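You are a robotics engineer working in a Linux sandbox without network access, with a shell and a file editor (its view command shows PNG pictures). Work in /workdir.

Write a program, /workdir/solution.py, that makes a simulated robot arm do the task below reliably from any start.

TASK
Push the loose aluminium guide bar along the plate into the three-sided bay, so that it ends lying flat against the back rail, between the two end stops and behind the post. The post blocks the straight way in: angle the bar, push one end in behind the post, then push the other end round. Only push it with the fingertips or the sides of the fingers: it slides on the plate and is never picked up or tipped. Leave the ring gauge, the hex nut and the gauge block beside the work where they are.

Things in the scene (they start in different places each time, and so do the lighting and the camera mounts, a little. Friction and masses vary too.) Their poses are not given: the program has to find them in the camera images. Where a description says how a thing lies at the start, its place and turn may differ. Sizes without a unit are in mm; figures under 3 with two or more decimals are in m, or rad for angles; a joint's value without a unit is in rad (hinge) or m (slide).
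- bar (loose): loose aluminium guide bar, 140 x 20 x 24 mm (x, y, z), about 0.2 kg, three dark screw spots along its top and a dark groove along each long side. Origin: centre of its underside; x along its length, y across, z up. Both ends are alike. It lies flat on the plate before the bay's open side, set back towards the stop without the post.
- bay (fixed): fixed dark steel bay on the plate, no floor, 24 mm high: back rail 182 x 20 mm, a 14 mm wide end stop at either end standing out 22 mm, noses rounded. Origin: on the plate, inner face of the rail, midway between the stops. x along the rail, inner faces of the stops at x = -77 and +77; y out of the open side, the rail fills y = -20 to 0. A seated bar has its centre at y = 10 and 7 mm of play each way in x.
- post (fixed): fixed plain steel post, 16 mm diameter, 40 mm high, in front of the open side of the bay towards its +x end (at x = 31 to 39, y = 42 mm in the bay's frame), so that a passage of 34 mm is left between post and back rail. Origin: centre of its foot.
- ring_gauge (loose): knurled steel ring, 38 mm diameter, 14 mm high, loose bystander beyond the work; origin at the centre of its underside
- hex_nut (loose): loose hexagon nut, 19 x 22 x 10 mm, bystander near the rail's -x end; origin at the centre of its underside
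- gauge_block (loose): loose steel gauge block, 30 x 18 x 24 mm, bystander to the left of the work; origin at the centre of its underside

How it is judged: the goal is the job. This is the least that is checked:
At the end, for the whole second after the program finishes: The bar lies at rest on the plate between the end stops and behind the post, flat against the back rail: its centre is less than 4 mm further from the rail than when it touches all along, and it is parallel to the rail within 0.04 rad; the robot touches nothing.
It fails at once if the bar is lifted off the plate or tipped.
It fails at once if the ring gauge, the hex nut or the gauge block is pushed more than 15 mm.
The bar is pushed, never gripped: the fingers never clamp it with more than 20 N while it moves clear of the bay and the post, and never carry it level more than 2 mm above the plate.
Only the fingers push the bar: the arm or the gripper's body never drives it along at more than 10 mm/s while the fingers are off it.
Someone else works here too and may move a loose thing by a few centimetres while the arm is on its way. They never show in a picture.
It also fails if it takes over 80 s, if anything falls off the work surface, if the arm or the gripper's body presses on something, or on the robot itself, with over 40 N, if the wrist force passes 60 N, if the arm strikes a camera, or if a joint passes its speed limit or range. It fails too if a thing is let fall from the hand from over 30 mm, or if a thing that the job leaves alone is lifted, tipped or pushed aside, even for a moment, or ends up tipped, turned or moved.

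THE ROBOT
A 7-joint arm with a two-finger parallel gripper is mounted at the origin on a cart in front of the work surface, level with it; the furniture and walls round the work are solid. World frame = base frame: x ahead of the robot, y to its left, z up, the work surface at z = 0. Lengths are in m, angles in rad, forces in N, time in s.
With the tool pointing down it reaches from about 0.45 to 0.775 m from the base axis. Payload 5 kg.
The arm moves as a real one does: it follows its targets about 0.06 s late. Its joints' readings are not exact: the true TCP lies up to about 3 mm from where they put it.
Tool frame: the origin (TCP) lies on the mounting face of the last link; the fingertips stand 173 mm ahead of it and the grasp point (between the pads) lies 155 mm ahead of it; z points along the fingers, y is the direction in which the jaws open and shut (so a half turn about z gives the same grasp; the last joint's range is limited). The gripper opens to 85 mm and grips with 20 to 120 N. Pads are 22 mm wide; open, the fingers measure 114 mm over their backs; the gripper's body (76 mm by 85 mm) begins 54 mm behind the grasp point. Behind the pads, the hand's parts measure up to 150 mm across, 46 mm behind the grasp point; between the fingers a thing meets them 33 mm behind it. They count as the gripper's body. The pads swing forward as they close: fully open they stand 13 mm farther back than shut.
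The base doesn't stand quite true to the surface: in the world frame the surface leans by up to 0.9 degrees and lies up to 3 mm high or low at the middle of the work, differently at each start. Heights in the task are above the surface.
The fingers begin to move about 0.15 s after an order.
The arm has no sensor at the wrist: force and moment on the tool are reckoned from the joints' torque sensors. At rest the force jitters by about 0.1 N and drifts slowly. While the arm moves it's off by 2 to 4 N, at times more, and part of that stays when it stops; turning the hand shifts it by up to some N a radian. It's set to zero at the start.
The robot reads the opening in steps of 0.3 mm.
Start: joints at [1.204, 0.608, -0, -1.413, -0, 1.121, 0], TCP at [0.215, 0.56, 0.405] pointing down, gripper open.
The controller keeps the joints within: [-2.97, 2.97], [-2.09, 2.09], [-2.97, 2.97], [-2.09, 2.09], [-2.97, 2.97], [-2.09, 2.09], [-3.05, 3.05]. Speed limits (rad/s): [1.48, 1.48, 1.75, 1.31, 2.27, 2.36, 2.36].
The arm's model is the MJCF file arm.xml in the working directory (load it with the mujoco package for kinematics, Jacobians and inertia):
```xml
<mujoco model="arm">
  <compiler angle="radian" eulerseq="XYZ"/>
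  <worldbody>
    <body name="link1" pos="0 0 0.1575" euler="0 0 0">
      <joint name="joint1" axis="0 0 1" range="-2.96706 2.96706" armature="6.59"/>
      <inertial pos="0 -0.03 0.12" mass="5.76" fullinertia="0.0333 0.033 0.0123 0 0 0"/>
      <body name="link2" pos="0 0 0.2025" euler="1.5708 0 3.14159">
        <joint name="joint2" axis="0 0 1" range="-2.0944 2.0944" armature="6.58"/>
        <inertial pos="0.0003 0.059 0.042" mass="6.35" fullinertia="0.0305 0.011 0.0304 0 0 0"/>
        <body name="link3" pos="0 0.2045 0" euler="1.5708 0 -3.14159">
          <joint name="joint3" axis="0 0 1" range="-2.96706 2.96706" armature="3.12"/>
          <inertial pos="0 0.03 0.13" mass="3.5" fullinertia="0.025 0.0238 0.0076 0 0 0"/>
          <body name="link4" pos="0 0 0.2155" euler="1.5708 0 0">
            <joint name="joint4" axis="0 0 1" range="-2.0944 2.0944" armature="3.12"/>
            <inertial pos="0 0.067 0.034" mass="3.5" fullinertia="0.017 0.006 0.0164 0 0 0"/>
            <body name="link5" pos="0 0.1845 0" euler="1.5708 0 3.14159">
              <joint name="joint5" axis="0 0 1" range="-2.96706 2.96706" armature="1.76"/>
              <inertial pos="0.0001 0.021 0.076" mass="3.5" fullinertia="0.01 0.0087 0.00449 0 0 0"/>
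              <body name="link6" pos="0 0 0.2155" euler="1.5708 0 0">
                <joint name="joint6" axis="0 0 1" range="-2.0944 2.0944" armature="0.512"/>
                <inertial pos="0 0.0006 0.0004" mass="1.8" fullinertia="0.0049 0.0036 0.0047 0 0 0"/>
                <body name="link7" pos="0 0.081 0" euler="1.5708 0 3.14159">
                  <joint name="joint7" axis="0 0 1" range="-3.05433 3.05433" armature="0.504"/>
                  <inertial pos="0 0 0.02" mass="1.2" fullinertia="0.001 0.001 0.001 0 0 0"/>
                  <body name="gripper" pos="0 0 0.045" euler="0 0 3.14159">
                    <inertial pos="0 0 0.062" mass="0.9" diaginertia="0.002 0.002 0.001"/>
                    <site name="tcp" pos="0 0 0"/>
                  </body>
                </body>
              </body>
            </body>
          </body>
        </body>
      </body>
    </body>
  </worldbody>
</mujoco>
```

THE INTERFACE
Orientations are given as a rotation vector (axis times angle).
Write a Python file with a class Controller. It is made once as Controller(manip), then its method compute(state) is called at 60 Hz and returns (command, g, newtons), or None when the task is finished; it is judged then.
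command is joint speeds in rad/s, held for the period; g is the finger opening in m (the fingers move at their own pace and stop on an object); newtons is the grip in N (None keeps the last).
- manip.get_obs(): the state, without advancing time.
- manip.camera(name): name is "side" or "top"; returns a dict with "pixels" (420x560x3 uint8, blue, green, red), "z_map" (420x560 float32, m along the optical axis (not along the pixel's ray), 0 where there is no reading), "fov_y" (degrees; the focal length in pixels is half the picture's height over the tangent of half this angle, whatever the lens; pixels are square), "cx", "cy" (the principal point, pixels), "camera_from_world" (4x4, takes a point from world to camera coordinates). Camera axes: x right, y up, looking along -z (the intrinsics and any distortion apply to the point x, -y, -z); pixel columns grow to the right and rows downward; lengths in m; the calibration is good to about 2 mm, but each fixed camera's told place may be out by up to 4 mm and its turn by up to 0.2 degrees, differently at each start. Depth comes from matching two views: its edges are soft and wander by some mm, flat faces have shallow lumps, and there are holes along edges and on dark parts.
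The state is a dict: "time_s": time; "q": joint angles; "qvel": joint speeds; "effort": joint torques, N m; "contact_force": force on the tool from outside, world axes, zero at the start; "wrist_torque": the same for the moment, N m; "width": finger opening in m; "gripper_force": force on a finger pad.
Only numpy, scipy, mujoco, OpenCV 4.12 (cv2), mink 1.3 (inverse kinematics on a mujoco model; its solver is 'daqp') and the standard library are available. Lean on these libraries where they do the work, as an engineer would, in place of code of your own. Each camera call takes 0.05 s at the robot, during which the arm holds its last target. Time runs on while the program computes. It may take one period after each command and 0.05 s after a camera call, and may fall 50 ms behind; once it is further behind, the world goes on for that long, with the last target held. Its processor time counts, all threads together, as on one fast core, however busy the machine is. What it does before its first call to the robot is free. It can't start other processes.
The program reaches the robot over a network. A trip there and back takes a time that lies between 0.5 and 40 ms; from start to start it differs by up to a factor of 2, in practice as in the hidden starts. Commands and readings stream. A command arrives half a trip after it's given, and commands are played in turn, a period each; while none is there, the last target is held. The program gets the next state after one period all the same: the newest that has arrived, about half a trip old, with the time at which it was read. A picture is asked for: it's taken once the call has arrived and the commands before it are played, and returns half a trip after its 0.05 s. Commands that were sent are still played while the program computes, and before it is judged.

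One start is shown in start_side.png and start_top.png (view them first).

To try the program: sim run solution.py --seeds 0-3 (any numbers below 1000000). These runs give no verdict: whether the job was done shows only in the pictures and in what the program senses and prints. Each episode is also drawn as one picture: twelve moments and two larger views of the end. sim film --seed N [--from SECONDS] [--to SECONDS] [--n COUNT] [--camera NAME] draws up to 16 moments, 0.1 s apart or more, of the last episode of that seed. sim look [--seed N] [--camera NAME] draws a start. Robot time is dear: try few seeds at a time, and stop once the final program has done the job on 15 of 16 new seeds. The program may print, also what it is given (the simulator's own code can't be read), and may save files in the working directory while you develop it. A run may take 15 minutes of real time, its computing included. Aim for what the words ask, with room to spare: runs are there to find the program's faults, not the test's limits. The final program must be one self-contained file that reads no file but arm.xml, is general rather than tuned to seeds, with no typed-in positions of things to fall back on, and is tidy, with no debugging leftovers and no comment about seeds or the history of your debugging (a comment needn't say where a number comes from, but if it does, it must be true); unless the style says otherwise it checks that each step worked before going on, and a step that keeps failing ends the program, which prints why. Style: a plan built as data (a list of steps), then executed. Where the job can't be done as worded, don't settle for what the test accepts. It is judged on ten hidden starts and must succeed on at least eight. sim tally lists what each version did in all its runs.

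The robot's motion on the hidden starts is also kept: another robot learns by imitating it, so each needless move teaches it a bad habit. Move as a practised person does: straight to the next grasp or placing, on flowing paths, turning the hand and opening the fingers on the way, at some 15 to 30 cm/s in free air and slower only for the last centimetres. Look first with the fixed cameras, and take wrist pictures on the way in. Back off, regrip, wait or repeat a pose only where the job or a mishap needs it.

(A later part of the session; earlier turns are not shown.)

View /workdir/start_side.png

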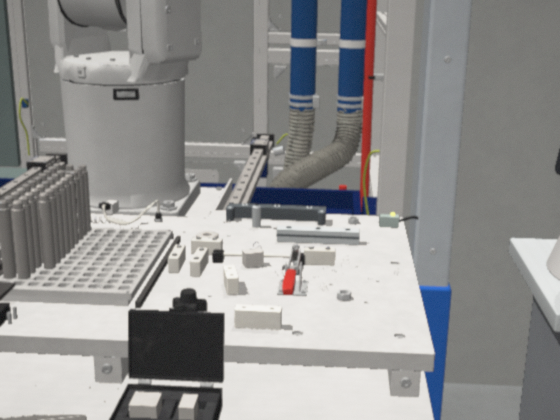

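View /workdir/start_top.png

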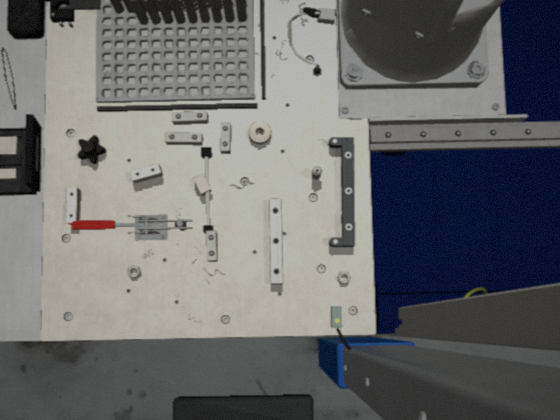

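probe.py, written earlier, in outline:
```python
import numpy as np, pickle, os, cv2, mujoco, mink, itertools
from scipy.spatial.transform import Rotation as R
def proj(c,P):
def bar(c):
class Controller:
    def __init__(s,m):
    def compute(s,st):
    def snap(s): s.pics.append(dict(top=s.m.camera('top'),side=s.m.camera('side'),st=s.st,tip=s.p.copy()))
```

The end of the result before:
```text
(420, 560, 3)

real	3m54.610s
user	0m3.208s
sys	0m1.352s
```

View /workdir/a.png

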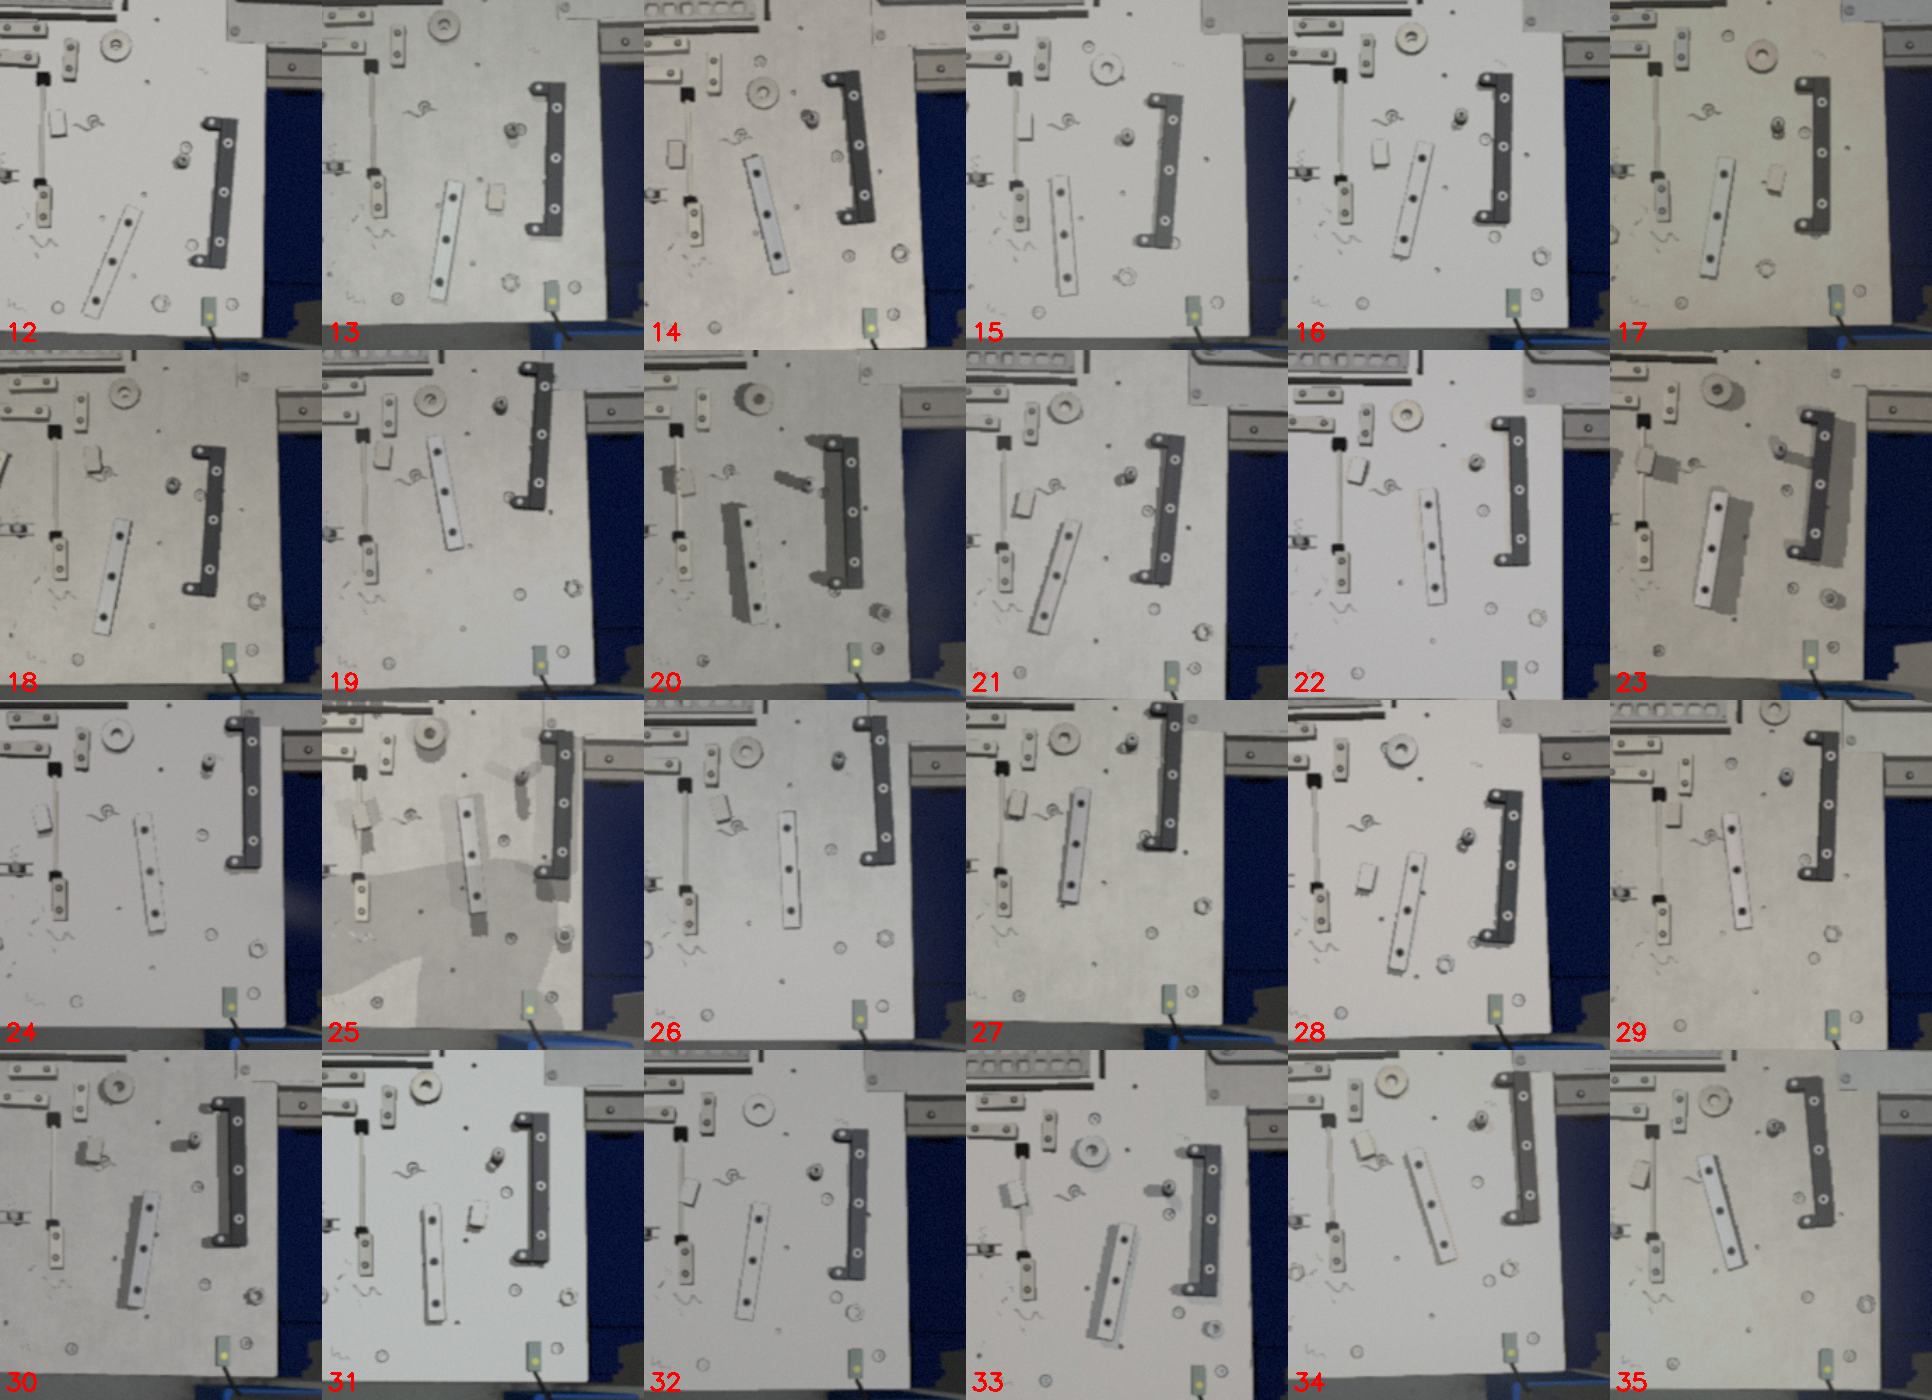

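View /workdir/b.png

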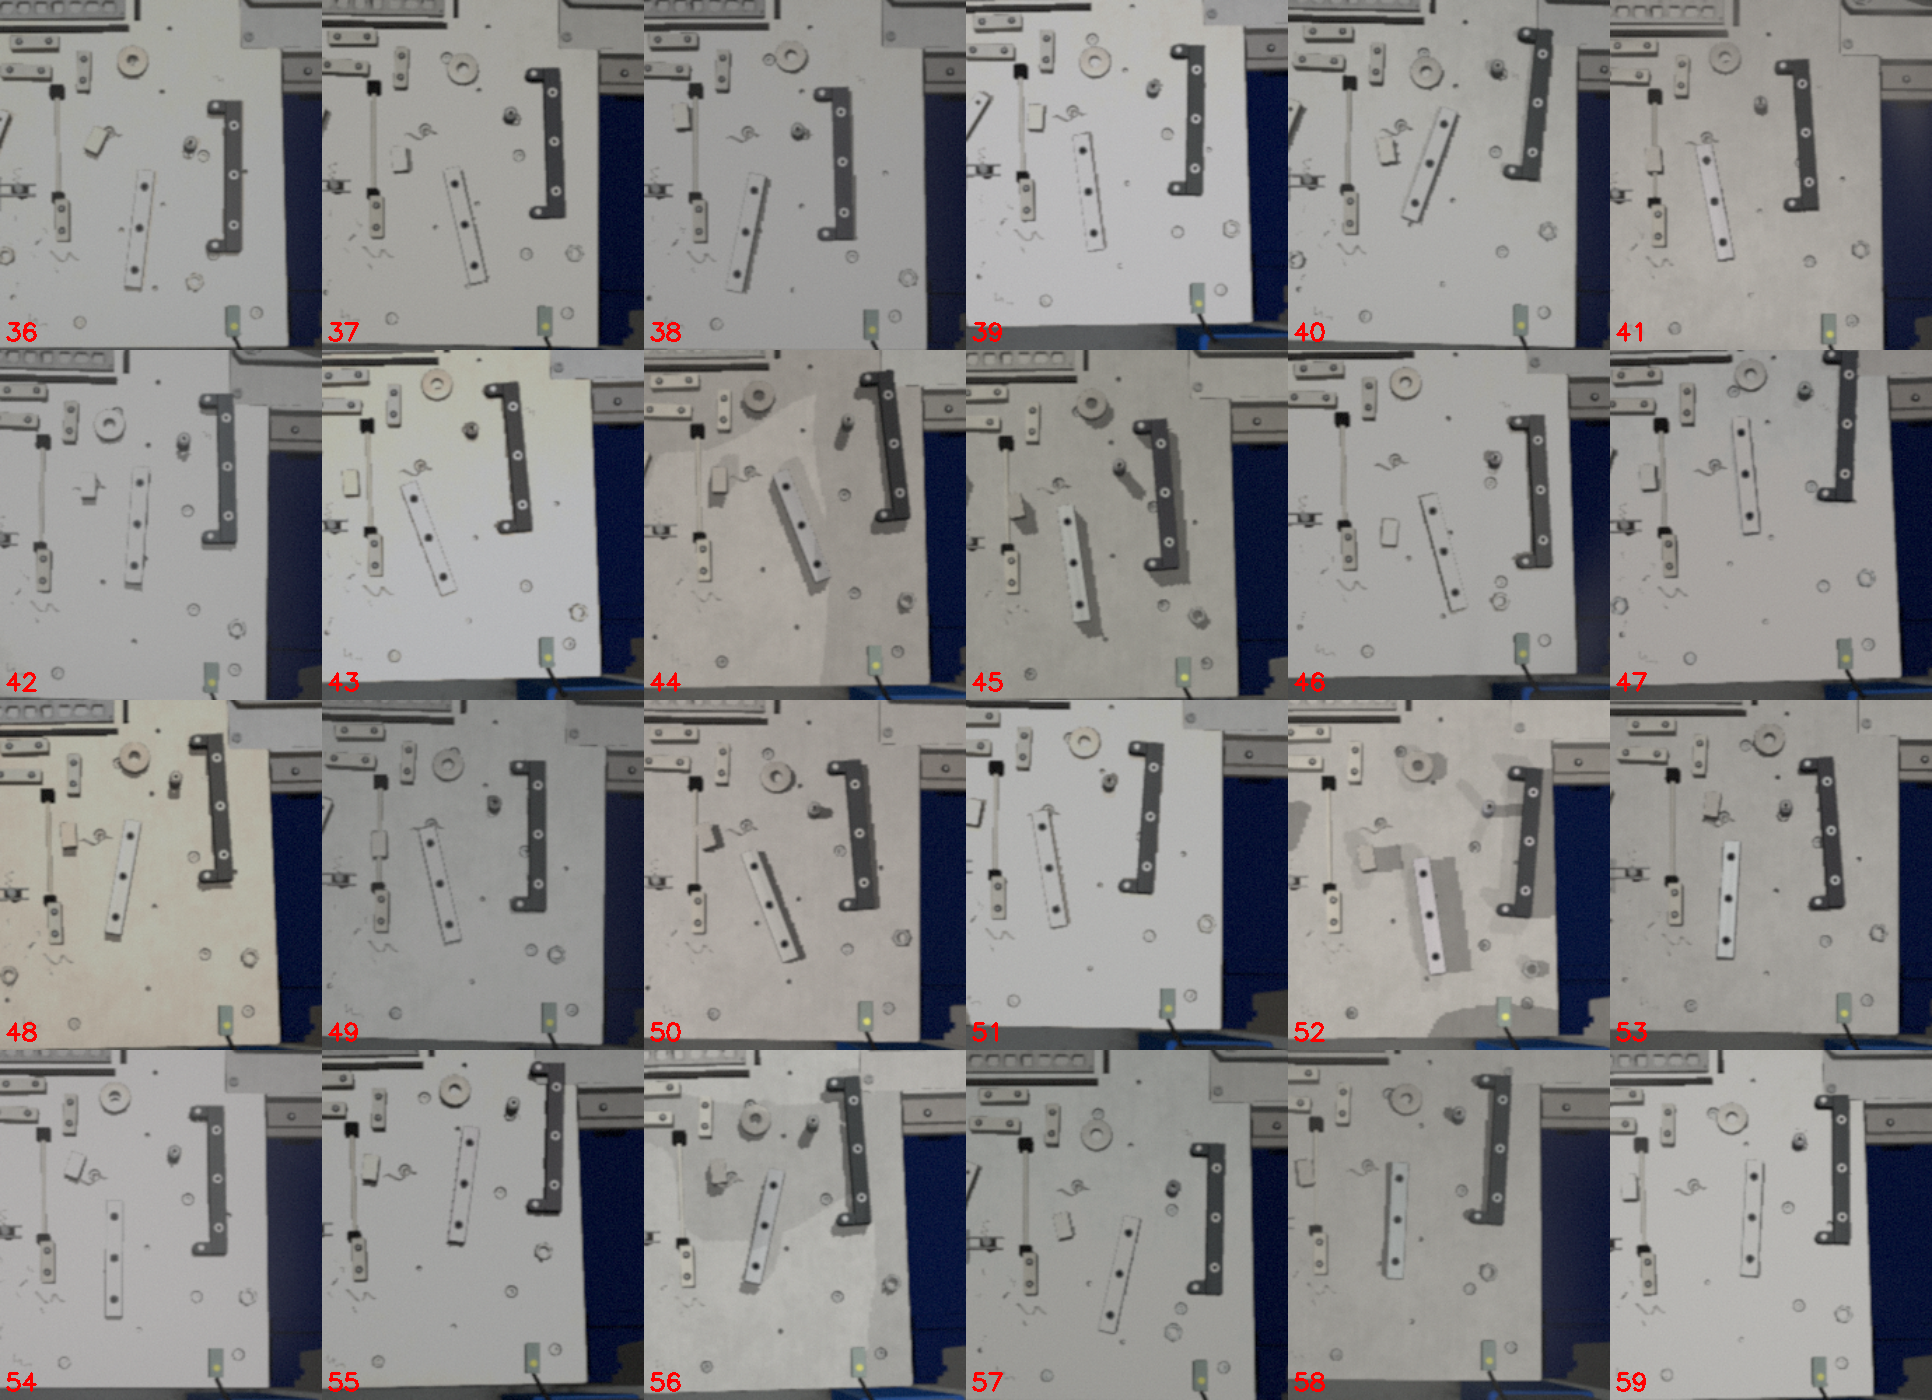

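```bash
cd /workdir; cat > grab.py <<'E'
import numpy as np, pickle, time, os
class Controller:
    def __init__(s, m):
        s.m=m
    def compute(s, st):
        d={n:[s.m.camera(n) for _ in range(6)] for n in ("top","side")}
        d['st']=st
        pickle.dump(d,open(f'data/h{os.getpid()}.pkl','wb'))
        print(os.getpid())
        return None
E
sim run grab.py --seeds 12,13,15,17,20,25,28,31,36,46,52,57 > grab.log; cat grab.log | grep -v peaks | head -8
python - <<'E'
import re,os
for s,p in re.findall(r'seed (\d+): ran.*?printed:\s+(\d+)',open('grab.log').read(),re.S): os.rename(f'data/h{p}.pkl',f'data/s{s}.pkl')
E
cat > v5.py <<'E'
import pickle,glob,cv2,numpy as np
from probe import proj
def cloud(c,z):
    h,w=z.shape;f=h/2/np.tan(np.radians(c['fov_y'])/2)
    u,v=np.meshgrid(np.arange(w),np.arange(h))
    p=np.stack([(u-c['cx'])/f*z,-(v-c['cy'])/f*z,-z,np.ones_like(z)],-1)
    return (p@np.linalg.inv(c['camera_from_world']).T)[...,:3]
X,Y=np.meshgrid(np.arange(.33,.68,.001),np.arange(.06,-.25,-.001))
rows=[]
for f in sorted(glob.glob('data/s*.pkl')):
    d=pickle.load(open(f,'rb'));r=[]
    r.append(cv2.remap(np.mean([c['pixels'] for c in d['top']],0).astype(np.uint8),proj(d['top'][0],np.stack([X,Y,X*0+.01],-1)),None,cv2.INTER_CUBIC))
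    for n in('top','side'):
        Z=np.array([c['z_map'] for c in d[n]]);z=Z.sum(0)/np.maximum((Z>0).sum(0),1)
        P=cloud(d[n][0],z)
        k=(z>0)&(P[...,0]>.35)&(P[...,0]<.7)&(abs(P[...,1]-.02)<.25)&(abs(P[...,2])<.03)
        A=np.c_[P[k][:,:2],np.ones(k.sum())];b=P[k][:,2];w=np.ones(len(b),bool)
        for t in(.008,.005,.003,.003,.003): co=np.linalg.lstsq(A[w],b[w],rcond=None)[0];w=abs(A@co-b)<t
        print(f,n,np.degrees(co[:2]).round(2),(co@[.52,-.1,1]*1e3).round(1))
        H=(P[...,2]-P[...,:2]@co[:2]-co[2]).astype(np.float32);H[z==0]=0
        h=cv2.remap(cv2.GaussianBlur(H,None,1),proj(d[n][0],np.stack([X,Y,X*0+.008],-1)),None,cv2.INTER_LINEAR)
        r.append(cv2.applyColorMap(np.clip((h+.004)/.02*255,0,255).astype(np.uint8),cv2.COLORMAP_JET))
    cv2.putText(r[0],f[6:8],(5,20),0,.7,(0,0,255),2)
    rows.append(np.hstack(r))
cv2.imwrite('a.png',np.hstack([np.vstack(rows[:6]),np.vstack(rows[6:])]))
E
python v5.py
```

View /workdir/a.png

```text
seed 12: ran (1.92 s)
  printed:
    1792
seed 13: ran (1.92 s)
  printed:
    1797
seed 15: ran (1.92 s)
  printed:
data/s12.pkl top [ 0.73 -0.26] 3.3
data/s12.pkl side [ 0.46 -0.81] 5.7
data/s13.pkl top [-0.25  0.21] 4.1
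data/s13.pkl side [-0.05 -0.64] 3.6
data/s15.pkl top [0.06 0.72] 0.2
data/s15.pkl side [ 0.38 -0.21] -1.1
data/s17.pkl top [0.22 0.5 ] 10.2
data/s17.pkl side [ 0.61 -0.06] 7.1
data/s20.pkl top [ 0.79 -0.7 ] 15.8
data/s20.pkl side [ 0.91 -1.26] 6.1
data/s25.pkl top [-0.54 -0.3 ] -4.8
data/s25.pkl side [-0.09 -0.96] 5.5
data/s28.pkl top [ 0.92 -0.01] 0.1
data/s28.pkl side [ 0.97 -0.53] 2.6
data/s31.pkl top [1.03 0.35] 2.1
data/s31.pkl side [ 0.81 -0.27] 7.5
data/s36.pkl top [-0.44 -0.36] 2.1
data/s36.pkl side [ 0.45 -0.9 ] 9.8
data/s46.pkl top [ 0.19 -0.53] 1.9
data/s46.pkl side [ 0.59 -0.96] 3.2
data/s52.pkl top [-0.26  0.05] -8.2
data/s52.pkl side [ 0.96 -0.76] 7.6
data/s57.pkl top [0.74 0.01] 6.5
data/s57.pkl side [ 1.13 -0.04] 6.2
```

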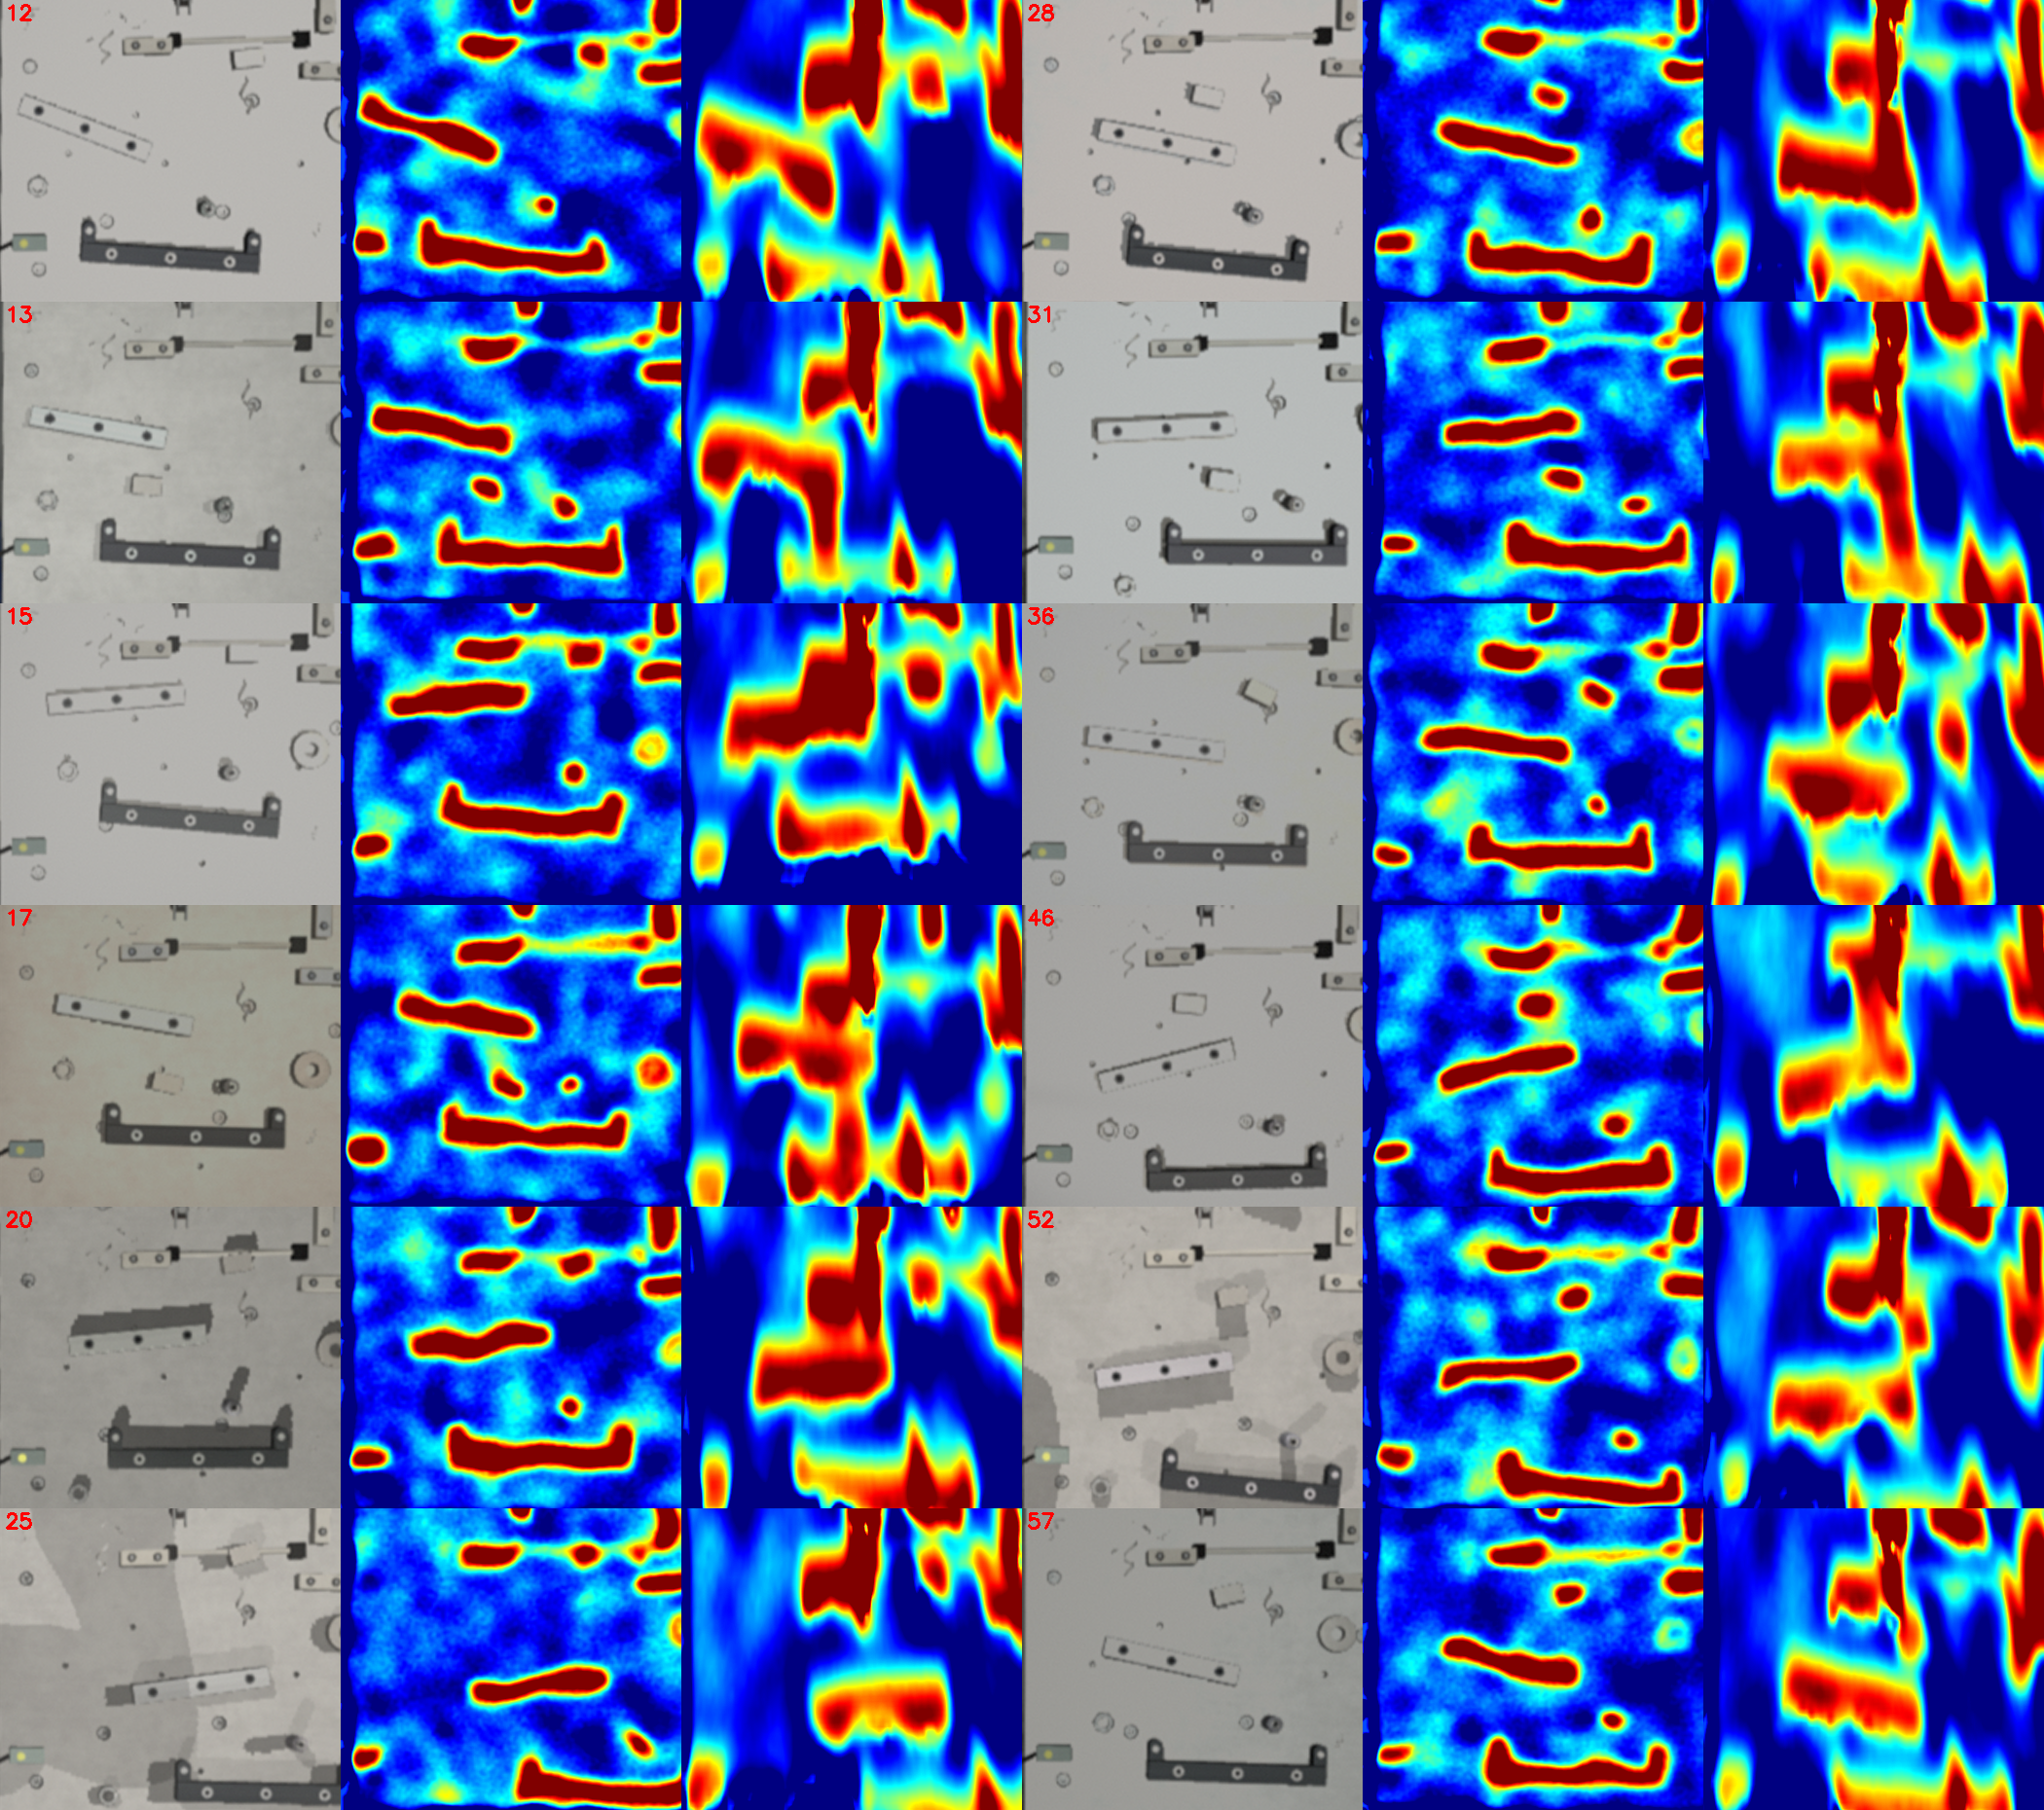

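```bash
cd /workdir; cat > ld.py <<'E'
import pickle,glob
def load():
    out={}
    for f in sorted(glob.glob('/workdir/data/[gs]*.pkl')):
        d=pickle.load(open(f,'rb'));out[f.split('/')[-1][:3]]=(d['top'],d['side'])
    for f in sorted(glob.glob('/workdir/data/p*.pkl')):
        p,_=pickle.load(open(f,'rb'));out[f.split('/')[-1][:5]]=([x['top'] for x in p[:3]],[x['side'] for x in p[:2]])
    return out
E
cat > v6.py <<'E'
import cv2,numpy as np
from ld import load
from probe import proj
X,Y=np.meshgrid(np.arange(.34,.52,.0006),np.arange(-.07,-.25,-.0006))
t=[]
for k,(top,side) in load().items():
    a=cv2.remap(top[0]['pixels'],proj(top[0],np.stack([X,Y,X*0+.01],-1)),None,cv2.INTER_CUBIC)
    u,v=proj(side[0],np.array([.43,-.16,0])).astype(int)
    b=cv2.resize(side[0]['pixels'][v-25:v+25,u-50:u+50],(a.shape[1],150),interpolation=cv2.INTER_CUBIC)[:,::-1]
    im=np.vstack([a,b]);cv2.putText(im,k,(5,20),0,.7,(0,0,255),2);t.append(im)
t.append(t[0]*0)
cv2.imwrite('a.png',np.vstack([np.hstack(t[i:i+6]) for i in range(0,24,6)]))
E
python v6.py
```

View /workdir/a.png

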